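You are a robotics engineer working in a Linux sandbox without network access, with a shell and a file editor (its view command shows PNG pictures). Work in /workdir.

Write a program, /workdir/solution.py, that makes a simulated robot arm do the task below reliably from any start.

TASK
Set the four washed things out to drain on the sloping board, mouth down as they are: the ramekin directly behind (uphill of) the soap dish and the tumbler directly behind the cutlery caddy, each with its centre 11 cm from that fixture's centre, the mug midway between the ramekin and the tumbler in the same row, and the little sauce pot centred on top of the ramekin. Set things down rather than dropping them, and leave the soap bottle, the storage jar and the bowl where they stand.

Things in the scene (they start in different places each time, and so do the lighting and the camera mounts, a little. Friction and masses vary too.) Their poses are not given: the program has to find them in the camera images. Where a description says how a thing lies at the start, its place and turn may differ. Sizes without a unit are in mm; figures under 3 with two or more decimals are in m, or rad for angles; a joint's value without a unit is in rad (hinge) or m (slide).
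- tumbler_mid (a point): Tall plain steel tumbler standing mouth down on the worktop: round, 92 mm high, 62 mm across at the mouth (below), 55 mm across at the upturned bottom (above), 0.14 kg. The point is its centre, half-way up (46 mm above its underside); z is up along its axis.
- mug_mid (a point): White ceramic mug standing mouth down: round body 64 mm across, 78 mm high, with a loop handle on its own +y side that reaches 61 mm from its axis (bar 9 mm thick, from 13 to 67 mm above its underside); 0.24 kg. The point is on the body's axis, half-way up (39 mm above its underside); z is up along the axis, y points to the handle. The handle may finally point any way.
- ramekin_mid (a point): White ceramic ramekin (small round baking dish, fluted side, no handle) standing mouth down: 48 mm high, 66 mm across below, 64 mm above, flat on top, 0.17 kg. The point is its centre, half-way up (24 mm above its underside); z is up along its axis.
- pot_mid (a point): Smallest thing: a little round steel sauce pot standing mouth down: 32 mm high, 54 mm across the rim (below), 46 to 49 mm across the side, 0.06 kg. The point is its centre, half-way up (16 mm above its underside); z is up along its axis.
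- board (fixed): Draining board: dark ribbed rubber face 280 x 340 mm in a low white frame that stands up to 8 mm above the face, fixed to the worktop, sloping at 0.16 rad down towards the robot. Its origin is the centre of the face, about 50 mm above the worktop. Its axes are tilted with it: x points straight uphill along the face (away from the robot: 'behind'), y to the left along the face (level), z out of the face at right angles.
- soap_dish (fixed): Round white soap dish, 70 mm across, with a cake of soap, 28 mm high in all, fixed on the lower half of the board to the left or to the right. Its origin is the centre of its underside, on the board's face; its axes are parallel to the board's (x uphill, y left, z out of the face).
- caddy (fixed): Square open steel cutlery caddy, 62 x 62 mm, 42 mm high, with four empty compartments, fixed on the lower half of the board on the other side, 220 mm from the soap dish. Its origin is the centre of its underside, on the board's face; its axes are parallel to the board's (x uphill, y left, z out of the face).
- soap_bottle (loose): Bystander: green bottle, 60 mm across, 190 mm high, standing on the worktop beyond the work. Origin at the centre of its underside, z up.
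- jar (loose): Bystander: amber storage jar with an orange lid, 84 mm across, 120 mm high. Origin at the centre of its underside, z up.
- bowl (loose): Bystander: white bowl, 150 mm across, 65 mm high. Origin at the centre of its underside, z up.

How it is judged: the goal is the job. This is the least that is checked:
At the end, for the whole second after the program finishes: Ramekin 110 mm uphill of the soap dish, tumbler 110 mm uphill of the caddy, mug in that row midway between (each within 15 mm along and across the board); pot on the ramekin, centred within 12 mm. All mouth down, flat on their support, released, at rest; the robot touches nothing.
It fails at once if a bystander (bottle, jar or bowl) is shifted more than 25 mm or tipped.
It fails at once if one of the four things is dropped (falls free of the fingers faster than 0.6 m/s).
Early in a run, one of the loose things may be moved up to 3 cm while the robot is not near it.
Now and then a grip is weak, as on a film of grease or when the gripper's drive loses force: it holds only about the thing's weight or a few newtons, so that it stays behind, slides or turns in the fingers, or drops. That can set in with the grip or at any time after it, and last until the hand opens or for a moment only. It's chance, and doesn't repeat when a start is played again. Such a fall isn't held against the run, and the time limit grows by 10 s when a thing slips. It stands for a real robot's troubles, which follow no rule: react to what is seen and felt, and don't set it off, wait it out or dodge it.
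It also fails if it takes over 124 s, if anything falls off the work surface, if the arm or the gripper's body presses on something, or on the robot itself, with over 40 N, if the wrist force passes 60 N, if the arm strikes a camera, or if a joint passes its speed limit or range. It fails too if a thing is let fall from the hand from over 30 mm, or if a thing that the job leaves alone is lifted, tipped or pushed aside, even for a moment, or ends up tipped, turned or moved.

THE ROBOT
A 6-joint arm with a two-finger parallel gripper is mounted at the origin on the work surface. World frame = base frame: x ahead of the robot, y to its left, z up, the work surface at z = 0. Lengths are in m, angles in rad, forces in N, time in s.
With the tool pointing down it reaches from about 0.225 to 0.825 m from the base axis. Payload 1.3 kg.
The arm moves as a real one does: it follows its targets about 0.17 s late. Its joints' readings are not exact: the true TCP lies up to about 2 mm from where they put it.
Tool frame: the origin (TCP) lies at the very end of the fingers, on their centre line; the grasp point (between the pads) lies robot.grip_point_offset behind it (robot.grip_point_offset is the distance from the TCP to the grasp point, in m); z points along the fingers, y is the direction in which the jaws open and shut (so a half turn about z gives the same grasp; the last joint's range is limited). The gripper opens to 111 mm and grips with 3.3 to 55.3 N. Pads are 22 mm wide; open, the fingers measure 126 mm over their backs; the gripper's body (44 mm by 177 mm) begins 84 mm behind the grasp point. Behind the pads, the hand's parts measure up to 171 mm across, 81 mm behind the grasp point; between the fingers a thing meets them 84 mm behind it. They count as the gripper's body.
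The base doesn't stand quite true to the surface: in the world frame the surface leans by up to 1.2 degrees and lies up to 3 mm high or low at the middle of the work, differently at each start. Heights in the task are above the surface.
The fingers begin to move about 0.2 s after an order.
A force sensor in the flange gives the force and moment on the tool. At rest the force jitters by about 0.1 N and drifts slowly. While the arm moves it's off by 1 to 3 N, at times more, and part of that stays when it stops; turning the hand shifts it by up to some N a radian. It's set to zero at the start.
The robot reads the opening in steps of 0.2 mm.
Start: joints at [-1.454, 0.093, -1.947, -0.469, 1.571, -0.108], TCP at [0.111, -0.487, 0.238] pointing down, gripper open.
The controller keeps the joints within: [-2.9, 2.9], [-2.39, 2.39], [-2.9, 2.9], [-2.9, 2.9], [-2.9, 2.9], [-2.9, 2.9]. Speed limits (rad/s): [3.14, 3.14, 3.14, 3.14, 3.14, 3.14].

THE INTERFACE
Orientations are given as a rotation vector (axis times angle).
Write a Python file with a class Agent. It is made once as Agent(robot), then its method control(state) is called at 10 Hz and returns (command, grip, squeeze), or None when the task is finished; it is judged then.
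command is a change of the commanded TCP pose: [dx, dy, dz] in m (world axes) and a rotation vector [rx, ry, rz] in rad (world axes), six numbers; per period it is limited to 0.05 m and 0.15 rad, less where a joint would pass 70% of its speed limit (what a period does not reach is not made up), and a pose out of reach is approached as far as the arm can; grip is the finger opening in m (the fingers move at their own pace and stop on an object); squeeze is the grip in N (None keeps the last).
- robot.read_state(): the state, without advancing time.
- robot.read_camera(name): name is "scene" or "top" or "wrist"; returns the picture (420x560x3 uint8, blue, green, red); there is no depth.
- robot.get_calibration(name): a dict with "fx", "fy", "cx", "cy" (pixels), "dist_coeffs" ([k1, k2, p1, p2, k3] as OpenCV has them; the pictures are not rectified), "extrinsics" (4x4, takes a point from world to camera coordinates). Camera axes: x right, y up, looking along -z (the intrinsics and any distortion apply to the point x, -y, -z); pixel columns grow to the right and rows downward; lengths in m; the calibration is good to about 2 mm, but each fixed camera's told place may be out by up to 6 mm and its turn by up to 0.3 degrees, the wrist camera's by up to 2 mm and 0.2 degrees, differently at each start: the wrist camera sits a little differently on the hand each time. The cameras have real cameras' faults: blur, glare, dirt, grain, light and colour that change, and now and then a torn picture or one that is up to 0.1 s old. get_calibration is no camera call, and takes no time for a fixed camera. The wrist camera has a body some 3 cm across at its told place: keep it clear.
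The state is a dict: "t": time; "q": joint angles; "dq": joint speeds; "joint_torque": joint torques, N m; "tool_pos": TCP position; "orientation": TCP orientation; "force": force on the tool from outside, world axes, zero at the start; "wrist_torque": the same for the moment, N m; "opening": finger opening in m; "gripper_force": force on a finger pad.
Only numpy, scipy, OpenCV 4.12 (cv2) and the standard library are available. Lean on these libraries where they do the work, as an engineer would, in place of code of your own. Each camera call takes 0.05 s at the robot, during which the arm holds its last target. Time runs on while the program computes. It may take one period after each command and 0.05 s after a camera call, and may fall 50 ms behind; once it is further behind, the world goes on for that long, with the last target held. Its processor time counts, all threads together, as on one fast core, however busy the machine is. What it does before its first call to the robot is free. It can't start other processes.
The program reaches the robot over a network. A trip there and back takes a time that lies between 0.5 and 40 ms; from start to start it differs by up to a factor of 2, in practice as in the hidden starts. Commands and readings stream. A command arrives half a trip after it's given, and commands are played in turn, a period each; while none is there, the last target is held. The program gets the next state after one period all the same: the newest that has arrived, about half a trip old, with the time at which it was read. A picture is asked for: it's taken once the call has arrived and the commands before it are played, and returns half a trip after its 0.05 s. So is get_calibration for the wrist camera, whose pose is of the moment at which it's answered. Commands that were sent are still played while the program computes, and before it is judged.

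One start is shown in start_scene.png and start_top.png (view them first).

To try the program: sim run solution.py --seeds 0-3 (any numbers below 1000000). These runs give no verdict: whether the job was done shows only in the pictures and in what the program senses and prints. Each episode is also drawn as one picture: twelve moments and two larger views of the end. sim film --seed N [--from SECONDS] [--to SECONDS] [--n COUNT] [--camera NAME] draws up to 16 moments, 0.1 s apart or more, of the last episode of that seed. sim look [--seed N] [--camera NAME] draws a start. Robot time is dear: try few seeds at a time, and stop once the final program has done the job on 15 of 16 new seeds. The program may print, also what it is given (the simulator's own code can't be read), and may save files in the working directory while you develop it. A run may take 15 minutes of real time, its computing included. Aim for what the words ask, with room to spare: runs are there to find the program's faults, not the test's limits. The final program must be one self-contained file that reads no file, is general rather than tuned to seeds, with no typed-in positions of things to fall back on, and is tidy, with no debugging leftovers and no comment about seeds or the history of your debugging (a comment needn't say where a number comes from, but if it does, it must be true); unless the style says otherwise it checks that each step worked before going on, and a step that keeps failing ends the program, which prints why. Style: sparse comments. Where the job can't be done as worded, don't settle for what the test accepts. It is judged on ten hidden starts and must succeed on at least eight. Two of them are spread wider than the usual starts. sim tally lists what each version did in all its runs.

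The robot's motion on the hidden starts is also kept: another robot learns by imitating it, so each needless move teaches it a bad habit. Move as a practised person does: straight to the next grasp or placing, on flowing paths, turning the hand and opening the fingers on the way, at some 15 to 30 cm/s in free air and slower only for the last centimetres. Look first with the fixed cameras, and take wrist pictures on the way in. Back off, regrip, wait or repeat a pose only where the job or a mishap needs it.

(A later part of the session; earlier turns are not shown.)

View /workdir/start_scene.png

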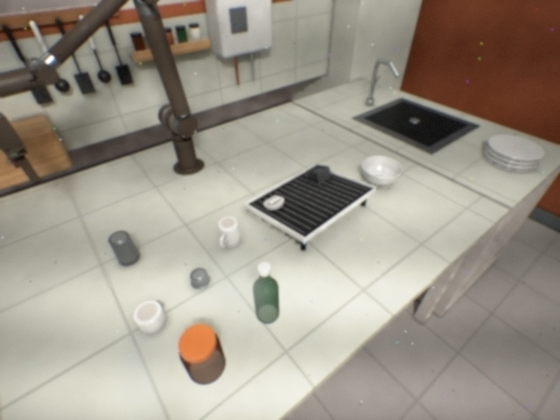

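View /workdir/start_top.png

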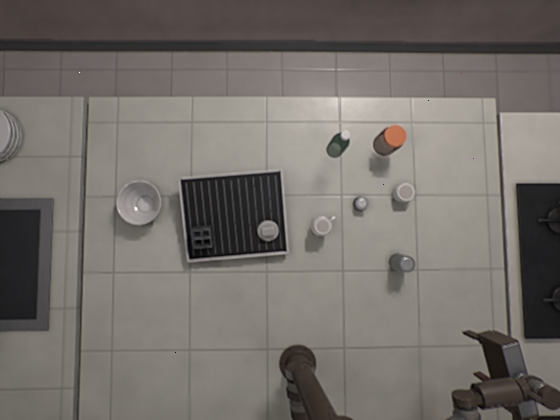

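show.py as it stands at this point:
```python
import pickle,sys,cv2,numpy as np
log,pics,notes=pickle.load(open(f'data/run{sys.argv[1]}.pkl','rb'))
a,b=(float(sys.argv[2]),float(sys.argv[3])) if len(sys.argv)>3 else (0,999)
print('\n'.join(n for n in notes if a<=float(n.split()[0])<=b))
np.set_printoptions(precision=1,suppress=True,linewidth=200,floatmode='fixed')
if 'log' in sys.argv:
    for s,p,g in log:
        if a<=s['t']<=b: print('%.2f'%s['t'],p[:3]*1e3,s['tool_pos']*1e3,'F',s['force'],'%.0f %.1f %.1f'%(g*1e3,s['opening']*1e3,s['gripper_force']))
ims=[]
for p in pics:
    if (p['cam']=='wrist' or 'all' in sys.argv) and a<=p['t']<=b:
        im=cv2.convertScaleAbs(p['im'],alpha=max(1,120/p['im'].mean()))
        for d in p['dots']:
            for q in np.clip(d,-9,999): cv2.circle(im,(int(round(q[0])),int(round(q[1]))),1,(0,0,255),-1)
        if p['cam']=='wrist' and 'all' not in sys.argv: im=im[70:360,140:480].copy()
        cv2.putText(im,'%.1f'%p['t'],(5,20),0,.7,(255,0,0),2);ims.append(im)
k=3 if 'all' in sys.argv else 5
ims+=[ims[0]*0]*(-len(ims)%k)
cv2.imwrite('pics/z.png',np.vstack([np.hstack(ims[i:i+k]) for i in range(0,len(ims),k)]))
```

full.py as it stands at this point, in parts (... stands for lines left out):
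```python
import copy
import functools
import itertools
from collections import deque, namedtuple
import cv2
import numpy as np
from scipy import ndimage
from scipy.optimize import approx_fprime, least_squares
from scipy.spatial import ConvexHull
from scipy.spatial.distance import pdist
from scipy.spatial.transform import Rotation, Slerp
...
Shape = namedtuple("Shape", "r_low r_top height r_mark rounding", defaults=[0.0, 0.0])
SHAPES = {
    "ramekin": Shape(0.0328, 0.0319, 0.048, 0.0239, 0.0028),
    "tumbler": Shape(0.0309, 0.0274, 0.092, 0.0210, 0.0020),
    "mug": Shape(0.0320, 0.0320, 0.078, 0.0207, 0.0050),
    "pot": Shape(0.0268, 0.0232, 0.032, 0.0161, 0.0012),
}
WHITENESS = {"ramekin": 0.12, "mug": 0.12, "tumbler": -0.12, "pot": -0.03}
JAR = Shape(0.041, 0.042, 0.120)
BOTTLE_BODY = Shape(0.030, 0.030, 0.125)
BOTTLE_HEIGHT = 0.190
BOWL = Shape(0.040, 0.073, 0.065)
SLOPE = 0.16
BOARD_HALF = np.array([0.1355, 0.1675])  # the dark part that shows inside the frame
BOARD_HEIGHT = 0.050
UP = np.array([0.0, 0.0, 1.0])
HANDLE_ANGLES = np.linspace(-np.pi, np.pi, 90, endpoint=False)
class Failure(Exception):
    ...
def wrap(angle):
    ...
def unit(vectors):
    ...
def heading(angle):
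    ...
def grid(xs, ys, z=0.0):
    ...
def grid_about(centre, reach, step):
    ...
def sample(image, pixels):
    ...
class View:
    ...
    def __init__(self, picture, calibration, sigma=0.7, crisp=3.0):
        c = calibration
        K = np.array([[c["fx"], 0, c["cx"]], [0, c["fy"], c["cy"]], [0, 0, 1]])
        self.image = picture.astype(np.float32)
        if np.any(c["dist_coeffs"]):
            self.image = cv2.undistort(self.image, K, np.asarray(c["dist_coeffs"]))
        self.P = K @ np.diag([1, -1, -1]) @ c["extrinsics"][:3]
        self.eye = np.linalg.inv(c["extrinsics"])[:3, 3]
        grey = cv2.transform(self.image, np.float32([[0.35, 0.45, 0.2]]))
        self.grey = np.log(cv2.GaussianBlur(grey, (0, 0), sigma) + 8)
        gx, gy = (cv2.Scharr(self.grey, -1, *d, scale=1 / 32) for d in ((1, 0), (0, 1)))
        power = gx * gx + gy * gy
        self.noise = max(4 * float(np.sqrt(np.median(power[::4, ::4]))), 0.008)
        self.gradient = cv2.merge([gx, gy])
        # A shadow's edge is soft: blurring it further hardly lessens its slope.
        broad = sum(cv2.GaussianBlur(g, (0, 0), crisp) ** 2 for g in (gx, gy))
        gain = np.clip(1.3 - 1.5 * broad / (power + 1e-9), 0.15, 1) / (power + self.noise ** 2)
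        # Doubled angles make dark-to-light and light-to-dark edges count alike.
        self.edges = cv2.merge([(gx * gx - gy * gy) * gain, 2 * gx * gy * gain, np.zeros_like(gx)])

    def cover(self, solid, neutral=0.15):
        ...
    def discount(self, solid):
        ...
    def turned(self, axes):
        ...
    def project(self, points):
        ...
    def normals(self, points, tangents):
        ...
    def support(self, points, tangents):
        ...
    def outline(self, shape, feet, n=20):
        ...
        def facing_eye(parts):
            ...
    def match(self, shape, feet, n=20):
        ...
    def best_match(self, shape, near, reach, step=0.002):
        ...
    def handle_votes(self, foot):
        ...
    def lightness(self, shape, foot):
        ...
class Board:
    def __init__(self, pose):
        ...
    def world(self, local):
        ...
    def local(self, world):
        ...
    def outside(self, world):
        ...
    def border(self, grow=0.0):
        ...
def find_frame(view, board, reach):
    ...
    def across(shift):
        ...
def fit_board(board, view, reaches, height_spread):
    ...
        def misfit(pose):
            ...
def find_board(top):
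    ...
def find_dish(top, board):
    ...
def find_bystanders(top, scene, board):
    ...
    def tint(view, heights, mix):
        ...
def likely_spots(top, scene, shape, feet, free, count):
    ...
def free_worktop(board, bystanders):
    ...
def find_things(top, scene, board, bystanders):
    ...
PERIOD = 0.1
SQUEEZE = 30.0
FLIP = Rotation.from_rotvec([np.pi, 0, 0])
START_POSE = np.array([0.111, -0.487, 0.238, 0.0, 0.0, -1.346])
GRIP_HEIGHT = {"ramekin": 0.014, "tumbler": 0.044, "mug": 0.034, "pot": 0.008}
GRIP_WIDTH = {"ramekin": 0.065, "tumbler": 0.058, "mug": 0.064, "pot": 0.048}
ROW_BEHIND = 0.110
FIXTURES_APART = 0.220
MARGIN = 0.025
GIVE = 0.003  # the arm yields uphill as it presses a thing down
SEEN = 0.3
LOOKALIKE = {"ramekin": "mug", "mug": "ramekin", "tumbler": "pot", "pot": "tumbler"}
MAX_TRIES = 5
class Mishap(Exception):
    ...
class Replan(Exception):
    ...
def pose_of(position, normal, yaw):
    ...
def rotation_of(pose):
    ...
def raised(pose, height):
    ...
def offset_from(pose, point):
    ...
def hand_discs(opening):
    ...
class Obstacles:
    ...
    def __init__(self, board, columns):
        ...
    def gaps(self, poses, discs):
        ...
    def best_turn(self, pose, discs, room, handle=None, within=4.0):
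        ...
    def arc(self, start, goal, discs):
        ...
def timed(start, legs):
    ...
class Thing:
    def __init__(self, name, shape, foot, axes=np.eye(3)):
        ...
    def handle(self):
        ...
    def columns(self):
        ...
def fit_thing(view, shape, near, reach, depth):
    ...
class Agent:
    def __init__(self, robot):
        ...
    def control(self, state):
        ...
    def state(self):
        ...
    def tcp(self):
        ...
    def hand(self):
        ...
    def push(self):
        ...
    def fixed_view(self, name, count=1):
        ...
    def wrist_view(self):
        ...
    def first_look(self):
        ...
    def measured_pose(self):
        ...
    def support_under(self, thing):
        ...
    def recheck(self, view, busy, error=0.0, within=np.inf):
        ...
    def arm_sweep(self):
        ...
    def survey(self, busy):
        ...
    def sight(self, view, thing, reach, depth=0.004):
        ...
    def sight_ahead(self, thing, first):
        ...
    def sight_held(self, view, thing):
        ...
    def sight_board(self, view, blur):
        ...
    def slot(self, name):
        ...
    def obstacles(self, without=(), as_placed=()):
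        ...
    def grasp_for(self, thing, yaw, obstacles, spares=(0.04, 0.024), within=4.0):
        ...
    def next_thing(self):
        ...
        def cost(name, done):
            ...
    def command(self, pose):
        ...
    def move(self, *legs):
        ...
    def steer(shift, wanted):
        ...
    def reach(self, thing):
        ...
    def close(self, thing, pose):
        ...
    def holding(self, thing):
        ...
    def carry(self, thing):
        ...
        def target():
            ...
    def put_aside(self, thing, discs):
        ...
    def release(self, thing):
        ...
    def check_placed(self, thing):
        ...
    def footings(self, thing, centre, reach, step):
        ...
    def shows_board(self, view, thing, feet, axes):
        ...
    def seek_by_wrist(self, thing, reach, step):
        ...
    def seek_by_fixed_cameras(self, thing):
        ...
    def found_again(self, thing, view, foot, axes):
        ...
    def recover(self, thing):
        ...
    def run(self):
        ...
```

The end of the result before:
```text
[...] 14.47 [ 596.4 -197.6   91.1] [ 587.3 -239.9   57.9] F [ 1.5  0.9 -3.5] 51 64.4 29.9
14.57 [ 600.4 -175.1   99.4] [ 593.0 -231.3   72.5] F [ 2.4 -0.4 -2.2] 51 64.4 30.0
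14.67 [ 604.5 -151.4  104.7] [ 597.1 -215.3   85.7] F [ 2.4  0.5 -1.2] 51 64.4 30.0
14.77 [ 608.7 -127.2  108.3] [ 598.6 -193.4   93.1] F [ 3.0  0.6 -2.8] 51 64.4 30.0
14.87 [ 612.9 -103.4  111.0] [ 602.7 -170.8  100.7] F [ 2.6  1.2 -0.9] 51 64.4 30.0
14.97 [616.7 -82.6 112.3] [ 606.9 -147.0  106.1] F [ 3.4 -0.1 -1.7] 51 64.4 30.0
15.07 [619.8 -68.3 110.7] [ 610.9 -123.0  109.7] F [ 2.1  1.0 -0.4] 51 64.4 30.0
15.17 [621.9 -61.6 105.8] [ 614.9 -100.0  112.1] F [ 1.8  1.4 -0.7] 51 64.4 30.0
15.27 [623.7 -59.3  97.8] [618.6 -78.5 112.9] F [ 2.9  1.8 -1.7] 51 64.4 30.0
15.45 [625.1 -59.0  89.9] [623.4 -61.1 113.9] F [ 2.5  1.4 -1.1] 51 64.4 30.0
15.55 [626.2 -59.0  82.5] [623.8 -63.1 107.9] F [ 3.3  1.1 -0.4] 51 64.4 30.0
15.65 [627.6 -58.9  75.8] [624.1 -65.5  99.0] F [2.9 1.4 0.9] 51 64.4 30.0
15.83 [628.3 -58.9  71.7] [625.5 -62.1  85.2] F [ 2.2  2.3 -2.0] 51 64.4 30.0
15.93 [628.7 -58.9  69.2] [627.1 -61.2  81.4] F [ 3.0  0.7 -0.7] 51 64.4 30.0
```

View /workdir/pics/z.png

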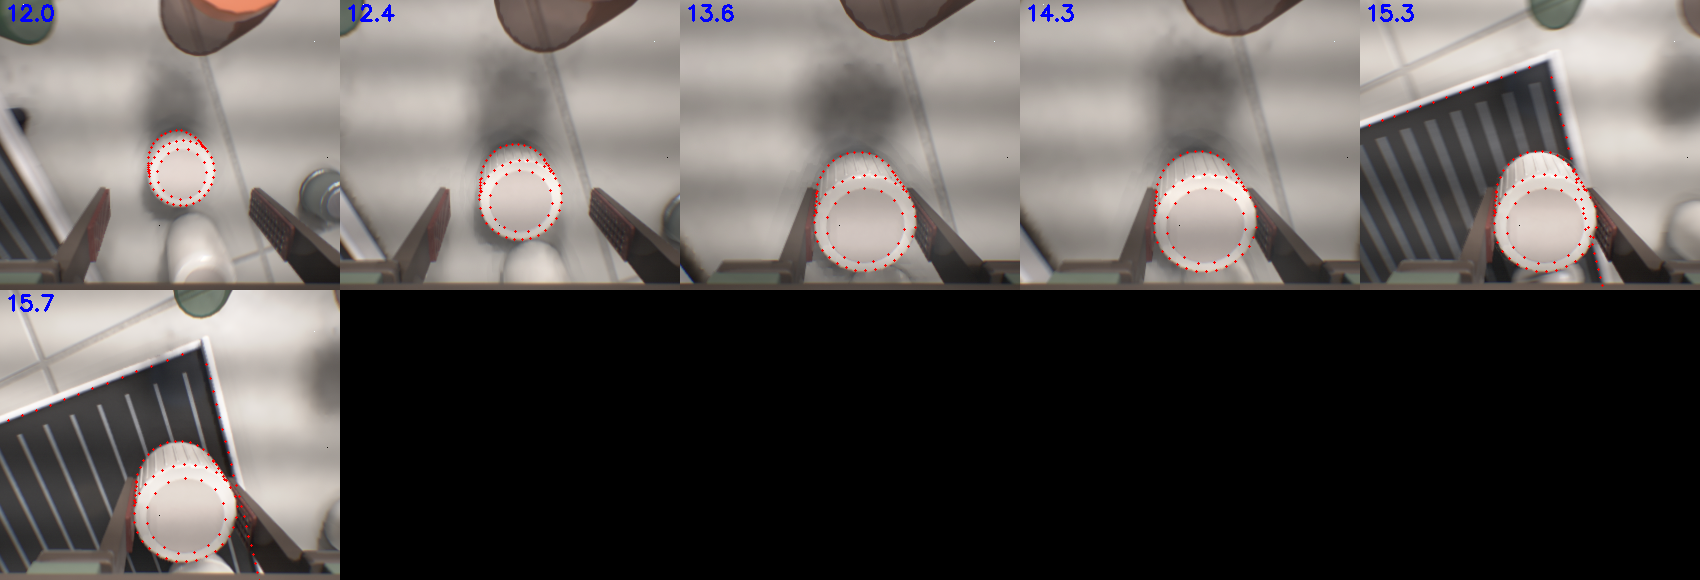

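```bash
cd /workdir; for i in 16 18 19 22 25 27; do echo == $i; python3 show.py $i | grep -E "sight mug|handle"; done; python3 - <<'E'
import pickle
from full import *
np.set_printoptions(precision=0,suppress=True,linewidth=220)
for i in (21,27):
    log,pics,notes=pickle.load(open(f'data/run{i}.pkl','rb'));print(notes[0],[n for n in notes if 'moved' in n or 'closed' in n])
    V=lambda p:View(p['im'],p['cal'],crisp=2.2)
    t0=V(pics[0]);b=find_board(t0);by=find_bystanders(t0,V(pics[1]),b);print(by['bottle'][1]*1e3,by['jar'][1]*1e3)
    ob=Obstacles(b,[Thing('bottle',*by['bottle']).columns()[0]]);a=Agent(None)
    for s,p,_ in log:
        a.states.append(s);g=np.maximum(*ob.gaps(a.measured_pose()[None],hand_discs(s['opening'])))[0,:,0]
        if g.min()<.012: print('%.1f'%s['t'],a.measured_pose()*1e3,g.argmin(),round(g.min()*1e3))
E
python3 show.py 19 | grep -E "PLACED|sight pot"; python3 show.py 20 | grep -E "PLACED|sight pot"
```

```text
== 16
18.38 sight mug [492.8 -228.4 -1.6] d [0.8 1.6 -5.0] 0.466
18.38 handle 1.815 0.631
18.86 sight mug [492.7 -227.5 -1.7] d [-0.1 0.9 -5.0] 0.481
18.86 handle -3.072 0.776
18.93 sight mug [492.7 -227.3 -0.7] d [-0.0 0.3 -4.0] 0.407
19.42 sight mug [493.2 -227.9 1.3] d [0.5 -0.7 -2.0] 0.399
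19.42 handle -3.072 1.048
22.28 sight mug [491.1 -227.8 2.3] d [-2.0 1.4 -1.0] 0.274
26.32 sight mug [639.3 52.2 59.6] d [0.5 1.3 1.0] 0.448
== 18
11.97 sight mug [626.2 -150.9 -5.0] d [-5.8 -4.9 -5.0] 0.301
11.97 handle -0.140 0.966
12.46 sight mug [625.3 -151.0 -3.0] d [-0.9 -0.1 -3.0] 0.357
12.46 handle -0.140 1.286
13.72 sight mug [623.7 -151.6 -1.0] d [-1.9 0.3 -1.0] 0.232
17.88 sight mug [638.8 197.6 61.9] d [1.4 2.1 -1.0] 0.384
== 19
13.41 sight mug [445.5 -177.5 -7.6] d [-8.5 -9.5 -5.0] 0.435
13.41 handle 2.583 0.431
13.89 sight mug [450.7 -173.9 -4.6] d [5.2 3.7 -2.0] 0.249
14.07 sight mug [445.5 -176.3 -7.6] d [-0.0 1.2 -5.0] 0.459
14.07 handle 2.513 0.661
15.23 sight mug [444.5 -175.8 -7.6] d [-0.7 1.7 -5.0] 0.360
19.76 sight mug [520.4 290.0 59.1] d [1.3 1.9 -2.0] 0.504
== 22
20.39 sight mug [380.5 -182.3 -4.5] d [0.5 1.7 -5.0] 0.503
20.39 handle -1.676 1.038
20.88 sight mug [381.3 -183.7 -1.5] d [0.8 -1.4 -2.0] 0.512
20.88 handle -1.745 1.506
22.18 sight mug [381.8 -182.3 -1.5] d [0.6 1.4 -2.0] 0.269
26.65 sight mug [574.8 152.3 53.5] d [-1.5 0.2 -1.0] 0.439
== 25
12.29 sight mug [574.6 -194.8 -2.1] d [-5.4 -1.8 -1.0] 0.371
12.29 handle 0.698 1.360
12.78 sight mug [574.4 -196.1 -3.1] d [-0.3 -1.3 -2.0] 0.485
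12.78 handle 0.768 1.952
14.04 sight mug [572.9 -195.8 -3.2] d [-2.1 1.0 -2.0] 0.309
17.88 sight mug [573.7 103.0 55.9] d [0.8 0.4 -1.0] 0.439
== 27
13.14 sight mug [653.0 -98.6 -8.5] d [-7.0 1.4 -5.0] 0.515
13.14 handle 1.257 1.225
13.63 sight mug [652.9 -97.1 -5.5] d [-0.1 1.5 -2.0] 0.463
13.63 handle 1.257 1.844
15.03 sight mug [652.8 -99.4 -6.4] d [-0.4 -1.9 -3.0] 0.299
19.31 sight mug [656.7 236.8 61.0] d [0.9 -1.1 3.0] 0.376
1.12 first [660.5 178.7 50.0 -164.8] [-59.0 111.5 0.0] ramekin[486.0 -432.0 0.0] tumbler[680.0 -228.0 0.0] mug[706.0 -120.0 0.0] pot[448.0 -144.0 0.0] [111.0 -487.0 238.0 0.0 0.0 -1346.0] margin 0.638 ['4.67 closed 0.065 29.946 [-0.1 -1.1 0.6] -0.786', '10.56 moved mug [-3.0 -6.0 0.0] 0.423 0.529', '10.56 moved pot [18.0 -9.0 0.0] 0.158 0.802', '10.56 moved bottle [-3.0 -9.0 0.0] 0.441 0.582', '14.78 closed 0.047 29.933 [0.5 -0.4 0.5] -0.706', '23.77 closed 0.063 29.942 [0.4 -0.9 0.7] -0.706', '32.28 closed 0.058 29.933 [0.4 -0.7 0.6] -0.786']
[802. -96.   0.] [ 754. -336.    0.]
22.5 [ 701. -128.  106.   -1.   -0. -705.] 12 8
22.7 [ 700. -128.   87.    0.    3. -706.] 12 2
22.8 [ 701. -128.   81.   -1.   -3. -706.] 12 1
22.9 [ 701. -128.   70.   -0.   -0. -706.] 12 1
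23.0 [ 700. -128.   59.    0.    1. -706.] 12 2
23.1 [ 700. -128.   50.    0.    1. -706.] 12 2
23.2 [ 700. -128.   43.    0.    1. -706.] 12 2
23.3 [ 700. -128.   39.    0.    0. -706.] 12 2
23.4 [ 700. -128.   37.   -0.   -0. -706.] 12 2
23.6 [ 700. -128.   36.   -0.   -1. -706.] 12 2
23.7 [ 700. -128.   36.   -0.   -1. -706.] 12 2
23.8 [ 700. -128.   36.   -1.    0. -707.] 12 2
23.9 [ 700. -128.   36.   -1.    0. -707.] 12 2
24.1 [ 700. -128.   36.   -1.   -0. -707.] 12 2
24.1 [ 700. -128.   36.   -1.   -0. -707.] 12 2
24.2 [ 700. -128.   36.   -0.    1. -706.] 12 2
24.4 [ 697. -127.   36.    5.   12. -706.] 12 4
24.4 [ 694. -126.   41.    8.   22. -706.] 12 6
24.6 [ 696. -126.   57.    7.   15. -706.] 12 5
24.7 [ 700. -127.   87.    2.    1. -706.] 12 2
24.8 [ 698. -127.   97.    4.   10. -706.] 12 4
1.20 first [611.2 239.4 50.0 -68.3] [-60.0 -111.0 0.0] ramekin[604.0 -276.0 0.0] tumbler[472.0 -304.0 0.0] mug[660.0 -100.0 0.0] pot[412.0 -450.0 0.0] [111.0 -487.0 238.0 0.0 0.0 -1346.0] margin 0.547 ['4.88 closed 0.057 29.962 [0.5 -0.5 0.6] -0.466', '4.97 moved pot [-9.0 0.0 0.0] 0.268 0.538', '14.93 closed 0.063 29.998 [0.5 -0.3 0.5] 0.654', '23.79 closed 0.064 29.986 [0.5 -0.6 0.6] -0.146', '32.64 closed 0.047 29.942 [0.4 -0.6 0.6] -0.706']
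[ 750. -118.    0.] [ 704. -270.    0.]
13.2 [663. -99. 135.  -5. -12. 669.] 5 11
13.3 [663. -97. 126.  -5. -15. 668.] 5 10
13.5 [656. -98.  99.  -5.  -5. 664.] 7 2
13.7 [654. -97.  76.   1.  -0. 660.] 7 4
13.8 [655. -98.  70.  -0.  -5. 657.] 7 4
13.9 [654. -97.  59.   1.  -2. 656.] 7 4
14.0 [654. -97.  49.   1.  -0. 655.] 7 5
14.1 [653. -98.  41.   1.   1. 655.] 7 5
14.2 [653. -98.  36.   1.   1. 654.] 7 5
14.3 [653. -98.  33.   0.   0. 654.] 7 5
14.4 [653. -98.  32.   0.  -0. 654.] 7 5
14.6 [654. -98.  31.  -0.  -0. 654.] 7 5
14.7 [653. -98.  31.  -0.  -0. 654.] 7 5
14.8 [653. -98.  31.  -0.  -0. 654.] 7 5
14.9 [653. -97.  31.   1.  -0. 654.] 7 5
15.1 [653. -97.  31.   1.  -0. 654.] 7 5
15.2 [653. -97.  31.   1.  -0. 654.] 7 5
15.3 [653. -97.  31.   1.  -0. 654.] 7 5
15.4 [653. -97.  31.   1.   1. 653.] 7 5
15.5 [650. -97.  31.   1.  12. 653.] 7 7
15.6 [648. -96.  37.   4.  20. 654.] 7 8
15.7 [649. -97.  51.   2.  15. 654.] 7 8
15.9 [652. -98.  81.  -1.   3. 654.] 7 6
16.0 [650. -97.  90.   1.  11. 654.] 7 7
16.1 [651. -97. 108.   1.  11. 654.] 7 10
10.34 PLACED ramekin [-0.5 1.4 5.0]
19.76 PLACED mug [-0.0 3.2 -2.0]
22.82 sight pot [387.9 -274.2 -11.4] d [-12.1 -14.2 -5.0] 0.595
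23.31 sight pot [389.4 -269.6 -9.6] d [1.6 4.6 -3.0] 0.702
24.57 sight pot [388.7 -267.9 -6.6] d [-1.2 2.1 0.0] 0.530
29.90 sight pot [523.5 401.2 103.6] d [-8.5 -2.8 -1.0] 0.525
29.90 PLACED pot [-10.0 -0.1 -1.0]
30.27 sight pot [523.4 401.8 104.0] d [-0.1 0.6 0.0] 0.555
30.27 PLACED pot [-10.2 0.5 0.0]
30.74 sight pot [523.4 401.4 104.0] d [0.1 -0.4 0.0] 0.544
31.22 sight pot [523.4 401.0 104.0] d [0.1 -0.4 0.0] 0.559
31.98 sight pot [526.1 402.0 104.4] d [1.6 1.1 0.0] 0.461
34.41 sight pot [530.2 400.8 105.6] d [-1.6 0.4 1.0] 0.538
34.41 PLACED pot [-3.1 0.7 1.0]
44.74 PLACED tumbler [-1.2 0.2 -1.0]
46.01 PLACED tumbler [-1.0 1.2 0.0]
9.75 PLACED ramekin [1.4 0.3 5.0]
12.82 sight pot [629.0 -326.4 6.1] d [-0.0 1.6 1.0] 0.519
13.32 sight pot [627.8 -327.7 2.1] d [-1.2 -1.3 -3.0] 0.548
14.42 sight pot [627.8 -326.8 3.1] d [-0.0 1.4 -2.0] 0.458
19.38 sight pot [630.3 235.0 102.7] d [-9.7 -3.3 0.0] 0.529
19.38 PLACED pot [-9.5 -2.5 -0.0]
19.78 sight pot [618.3 236.4 99.6] d [-12.4 1.5 -1.0] 0.469
19.78 PLACED pot [-21.9 -1.0 -1.0]
20.27 sight pot [617.9 236.7 99.6] d [-0.4 0.3 -1.0] 0.489
20.76 sight pot [618.4 236.4 100.7] d [0.7 -0.4 0.0] 0.516
23.15 sight pot [617.4 236.6 99.5] d [-1.2 0.8 -1.0] 0.471
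26.93 sight pot [634.3 237.6 101.9] d [-5.0 -0.1 -1.0] 0.485
26.93 PLACED pot [-5.6 -0.0 -1.0]
35.57 PLACED mug [2.4 0.3 1.0]
44.60 PLACED tumbler [1.9 2.1 4.0]
45.88 PLACED tumbler [2.2 1.2 3.0]
```

```bash
cd /workdir; python3 show.py 19 29 30.3 log | grep -v board; python3 show.py 20 25.9 27.1 log| grep -v board; python3 show.py 20 17.7 20.4 log| grep -v board; for i in $(seq 5 27); do echo -n "$i "; python3 - $i <<'E'
import pickle,sys
n=pickle.load(open(f'data/run{sys.argv[1]}.pkl','rb'))[2];c=None;o=''
for x in n:
    if 'contact' in x:c=x
    if 'PLACED pot' in x: o+=x[x.index('['):]+' f'+c.split()[4]+' yaw'+c.split()[-1]+' | '
print(o)
E
done; sim film --seed 20 --from 18.7 --to 20.2 --n 16 --camera wrist
```

```text
29.42 contact [2.9 0.0] 5.795 peak 0.167 -0.946
29.90 sight pot [523.5 401.2 103.6] d [-8.5 -2.8 -1.0] 0.525
29.90 PLACED pot [-10.0 -0.1 -1.0]
30.27 sight pot [523.4 401.8 104.0] d [-0.1 0.6 0.0] 0.555
30.27 PLACED pot [-10.2 0.5 0.0]
29.02 [526.8 399.3 112.7] [527.1 401.3 124.9] F [ 0.7  0.1 -1.6] 34 47.3 29.9
29.12 [527.1 399.3 110.9] [526.6 401.0 119.5] F [ 0.5  1.0 -1.7] 34 47.3 29.9
29.22 [527.4 399.2 109.2] [526.5 400.9 116.2] F [-0.1  1.1 -1.4] 34 47.3 29.9
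29.32 [527.7 399.2 107.4] [527.2 401.3 115.1] F [-0.3  1.0  1.1] 34 47.3 30.0
29.42 [526.7 399.4 113.8] [528.3 401.7 115.0] F [-1.9  0.3  4.1] 72 47.3 30.1
29.52 [526.7 399.4 113.8] [529.4 402.1 115.1] F [-3.1  0.1  7.6] 72 47.3 30.2
29.62 [526.7 399.4 113.8] [529.4 402.1 115.1] F [-2.5  0.5  6.9] 72 47.3 30.2
29.72 [526.7 399.4 113.8] [527.4 399.7 110.8] F [-0.8 -0.0  0.3] 72 52.6 1.1
29.82 [526.7 399.4 113.8] [527.5 398.3 110.6] F [0.9 1.5 0.1] 72 66.7 0.0
30.00 [526.7 399.4 113.8] [527.0 397.7 110.2] F [-0.1  0.4 -0.7] 72 71.8 0.0
30.10 [526.7 399.4 113.8] [526.6 397.5 109.8] F [-0.1  0.1 -2.1] 72 72.0 0.0
30.20 [526.7 399.4 113.8] [526.9 397.7 111.5] F [ 0.8  0.5 -1.2] 72 72.0 0.0
26.43 contact [2.3 -0.6] 4.768 peak 0.148 -1.346
26.93 sight pot [634.3 237.6 101.9] d [-5.0 -0.1 -1.0] 0.485
26.93 PLACED pot [-5.6 -0.0 -1.0]
25.93 [634.7 235.6 113.6] [634.8 236.0 127.2] F [-1.0 -0.1  0.1] 34 47.3 29.9
26.02 [635.1 235.6 111.5] [635.3 235.8 123.3] F [-0.1  0.6  0.4] 34 47.3 29.9
26.12 [635.4 235.6 109.7] [635.3 235.4 118.4] F [-0.7 -0.1 -0.1] 34 47.3 29.9
26.23 [635.6 235.6 107.9] [635.5 235.2 114.9] F [-0.6 -0.0  0.1] 34 47.3 29.9
26.32 [635.9 235.6 106.1] [635.9 235.3 112.8] F [-0.5  0.7  2.9] 34 47.3 30.0
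26.43 [635.1 235.6 111.5] [637.2 235.8 112.8] F [-2.1  0.5  4.7] 72 47.3 30.0
26.52 [635.1 235.6 111.5] [638.3 236.2 112.8] F [-2.9 -0.1  6.9] 72 47.3 30.1
26.62 [635.1 235.6 111.5] [638.4 236.2 112.8] F [-2.8  0.1  7.1] 72 47.3 30.1
26.73 [635.1 235.6 111.5] [636.7 235.5 109.9] F [-0.0  0.6  0.3] 72 51.5 0.0
26.82 [634.7 235.6 113.7] [635.3 235.2 108.8] F [0.1 0.6 0.7] 72 65.6 0.0
17.70 held pot [0.5 1.4 -8.6] 0.426 0.426
18.09 held pot [-0.5 1.4 -10.6] 0.462 0.462
18.89 contact [3.2 -2.1] 5.132 peak 0.144 -0.706
19.38 sight pot [630.3 235.0 102.7] d [-9.7 -3.3 0.0] 0.529
19.38 PLACED pot [-9.5 -2.5 -0.0]
19.78 sight pot [618.3 236.4 99.6] d [-12.4 1.5 -1.0] 0.469
19.78 PLACED pot [-21.9 -1.0 -1.0]
20.27 sight pot [617.9 236.7 99.6] d [-0.4 0.3 -1.0] 0.489
17.80 [631.4 236.2 133.5] [624.6 237.1 154.6] F [-4.0 -0.7 -0.6] 34 47.1 29.9
17.90 [632.5 236.2 126.3] [628.4 235.1 150.6] F [-3.4 -1.1 -0.2] 34 47.1 29.9
18.00 [633.5 236.2 120.3] [631.3 232.2 143.0] F [-3.3 -0.5 -0.6] 34 47.1 29.9
18.19 [634.1 236.2 116.4] [633.9 233.7 130.4] F [-3.5 -2.0 -1.1] 34 47.1 29.9
18.29 [634.5 236.2 114.0] [635.4 234.9 127.9] F [-2.7 -2.0 -0.3] 34 47.1 29.9
18.39 [634.8 236.2 112.1] [635.9 236.1 123.1] F [-3.9 -1.7 -1.2] 34 47.1 29.9
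18.49 [635.1 236.2 110.3] [636.3 236.4 119.6] F [-2.7 -1.8  0.3] 34 47.1 29.9
18.59 [635.4 236.2 108.6] [635.9 236.3 115.8] F [-3.3 -1.1 -0.2] 34 47.1 29.9
18.69 [635.7 236.2 106.8] [635.9 236.2 113.5] F [-2.9 -1.8 -0.2] 34 47.1 29.9
18.79 [636.0 236.2 105.0] [636.7 236.6 112.9] F [-4.9 -1.3  2.2] 34 47.1 30.0
18.89 [634.9 236.2 111.5] [637.8 236.9 112.9] F [-5.0 -1.4  4.7] 72 47.1 30.1
18.99 [634.9 236.2 111.5] [638.9 237.3 113.0] F [-6.0 -1.5  8.1] 72 47.1 30.2
19.09 [634.9 236.2 111.5] [639.0 237.4 113.0] F [-5.5 -1.4  7.6] 72 47.1 30.2
19.19 [634.9 236.2 111.5] [636.8 236.5 109.6] F [-2.4 -1.0  0.6] 72 51.5 0.0
19.29 [634.9 236.2 111.5] [635.3 235.2 107.9] F [-2.8 -0.8  0.0] 72 65.6 0.0
19.48 [634.9 236.2 111.5] [634.7 235.6 107.9] F [-4.1 -1.5  0.3] 72 71.8 0.0
19.58 [634.9 236.2 111.5] [634.2 235.5 107.4] F [-2.9 -1.0 -0.5] 72 72.0 0.0
19.68 [634.9 236.2 111.5] [634.5 235.7 109.2] F [-2.9 -2.2 -0.6] 72 72.0 0.0
19.88 [634.9 236.2 111.5] [634.6 235.7 110.6] F [-3.3 -1.3 -1.0] 72 72.0 0.0
19.98 [634.9 236.2 111.5] [634.7 235.6 111.0] F [-2.9 -1.6 -0.6] 72 72.0 0.0
20.08 [634.3 236.4 113.6] [634.7 235.6 111.1] F [-3.1 -0.9 -0.6] 72 72.0 0.0
20.37 [633.3 236.5 119.7] [634.6 235.6 111.2] F [-3.5 -1.0 -0.4] 72 72.0 0.0
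5 [2.2 1.4 4.0] f3.340 yaw-0.866 | 
6 [-1.4 1.0 5.0] f9.695 yaw0.576 | [0.7 2.6 -1.0] f9.695 yaw0.576 | 
7 [0.7 -0.6 -0.0] f5.895 yaw0.974 | [1.5 -0.8 -5.0] f5.895 yaw0.974 | 
8 [2.2 -1.2 -1.0] f3.782 yaw-1.026 | 
9 [2.4 -0.7 -3.0] f4.633 yaw-0.386 | 
10 [3.7 -2.5 -1.0] f4.123 yaw-1.266 | [3.7 -1.9 -5.0] f4.123 yaw-1.266 | 
11 [2.0 1.5 -5.0] f3.300 yaw0.334 | 
12 [1.0 -0.5 3.0] f6.276 yaw-0.786 | [0.2 -0.9 -2.0] f6.276 yaw-0.786 | 
13 [-1.8 0.7 -3.0] f3.825 yaw1.454 | [-2.5 1.3 -1.0] f3.825 yaw1.454 | 
14 [0.4 0.2 1.0] f3.485 yaw-0.386 | 
15 
16 [-2.5 -3.1 3.0] f7.208 yaw-1.506 | [-1.7 -2.3 -1.0] f7.208 yaw-1.506 | 
17 [-5.6 0.8 1.0] f7.782 yaw-0.946 | 
18 [-3.9 1.1 -1.0] f5.268 yaw-1.106 | 
19 [-10.0 -0.1 -1.0] f5.795 yaw-0.946 | [-10.2 0.5 0.0] f5.795 yaw-0.946 | [-3.1 0.7 1.0] f4.206 yaw-1.346 | 
20 [-9.5 -2.5 -0.0] f5.132 yaw-0.706 | [-21.9 -1.0 -1.0] f5.132 yaw-0.706 | [-5.6 -0.0 -1.0] f4.768 yaw-1.346 | 
21 [0.8 1.4 -3.0] f4.416 yaw-0.706 | 
22 [-0.9 -0.7 -1.0] f6.477 yaw-0.466 | 
23 [0.1 -0.0 2.0] f7.485 yaw-1.026 | [-0.3 0.6 3.0] f7.485 yaw-1.026 | 
24 [-1.9 -1.4 2.0] f4.998 yaw-1.186 | [-2.3 -0.2 -5.0] f4.998 yaw-1.186 | 
25 [-6.8 -0.5 -2.0] f7.989 yaw-1.666 | [-4.8 -1.7 -5.0] f7.989 yaw-1.666 | 
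26 [-0.1 0.9 -2.0] f3.783 yaw0.094 | 
27 [1.7 -0.0 3.0] f3.710 yaw-0.706 | [2.0 1.0 0.0] f3.710 yaw-0.706 | 
picture: /workdir/pics/part_0_20.png
```

```bash
cd /workdir; cat > a6.py <<'E'
import pickle,sys,numpy as np
k,fl,sig,cr=map(float,sys.argv[1:])
exec(open('full.py').read().replace("max(4 * float","max(%f * float"%k).replace("))), 0.008)","))), %f)"%fl))
T={n:[] for n in SHAPES};Fa=[];E=[]
for i in list(range(5,15))+list(range(16,28)):
    log,pics,notes=pickle.load(open(f'data/run{i}.pkl','rb'))
    for p in pics:
        for sh,f,P,eye in p['fits']:
            if p['st']['gripper_force']==0 and abs(f[2])<.015 and eye[2]>.22 and np.allclose(eye,np.linalg.inv(p['cal']['extrinsics'])[:3,3]):
                n=[n for n in SHAPES if SHAPES[n].height==sh[2]][0];v=View(p['im'],p['cal'],sig,cr)
                s=fit_thing(v,SHAPES[n],f,0,.002)[1];T[n].append(s)
                g=grid_about(f,.045,.002);g=g[np.linalg.norm(g-f,axis=1)>.012];Fa.append(s-v.match(SHAPES[n],g,32).max())
                if n=='mug':
                    e=f+np.r_[unit((eye-f)[:2])*.11,0];E.append(fit_thing(v,SHAPES['pot'],e,.03,.004)[1])
pc=lambda a,q:np.percentile(a,q).round(2)
print(sys.argv[1:],{n:pc(a,[0,10,50]).tolist() for n,a in T.items()},'gap',pc(Fa,[0,5,50]),'empty',pc(E,[25,50,75]))
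E
export OMP_NUM_THREADS=1; for a in "4 .008 1.1 3" "2.5 .005 1.1 3" "2.5 .005 1.1 4.5" "1.8 .004 1.2 4"; do python3 a6.py $a & done; wait
```

```text
['4', '.008', '1.1', '3'] {'ramekin': [0.27, 0.45, 0.6], 'tumbler': [0.32, 0.43, 0.62], 'mug': [0.23, 0.35, 0.49], 'pot': [0.39, 0.49, 0.62]} gap [0.08 0.19 0.34] empty [0.09 0.13 0.18]
['2.5', '.005', '1.1', '4.5'] {'ramekin': [0.42, 0.62, 0.73], 'tumbler': [0.47, 0.57, 0.72], 'mug': [0.41, 0.49, 0.64], 'pot': [0.55, 0.61, 0.76]} gap [0.13 0.25 0.41] empty [0.12 0.16 0.2 ]
['2.5', '.005', '1.1', '3'] {'ramekin': [0.34, 0.49, 0.65], 'tumbler': [0.38, 0.49, 0.66], 'mug': [0.32, 0.41, 0.56], 'pot': [0.46, 0.53, 0.65]} gap [0.09 0.21 0.37] empty [0.11 0.15 0.21]
['1.8', '.004', '1.2', '4'] {'ramekin': [0.46, 0.6, 0.73], 'tumbler': [0.48, 0.58, 0.72], 'mug': [0.43, 0.51, 0.66], 'pot': [0.56, 0.61, 0.74]} gap [0.13 0.25 0.41] empty [0.13 0.18 0.21]
```

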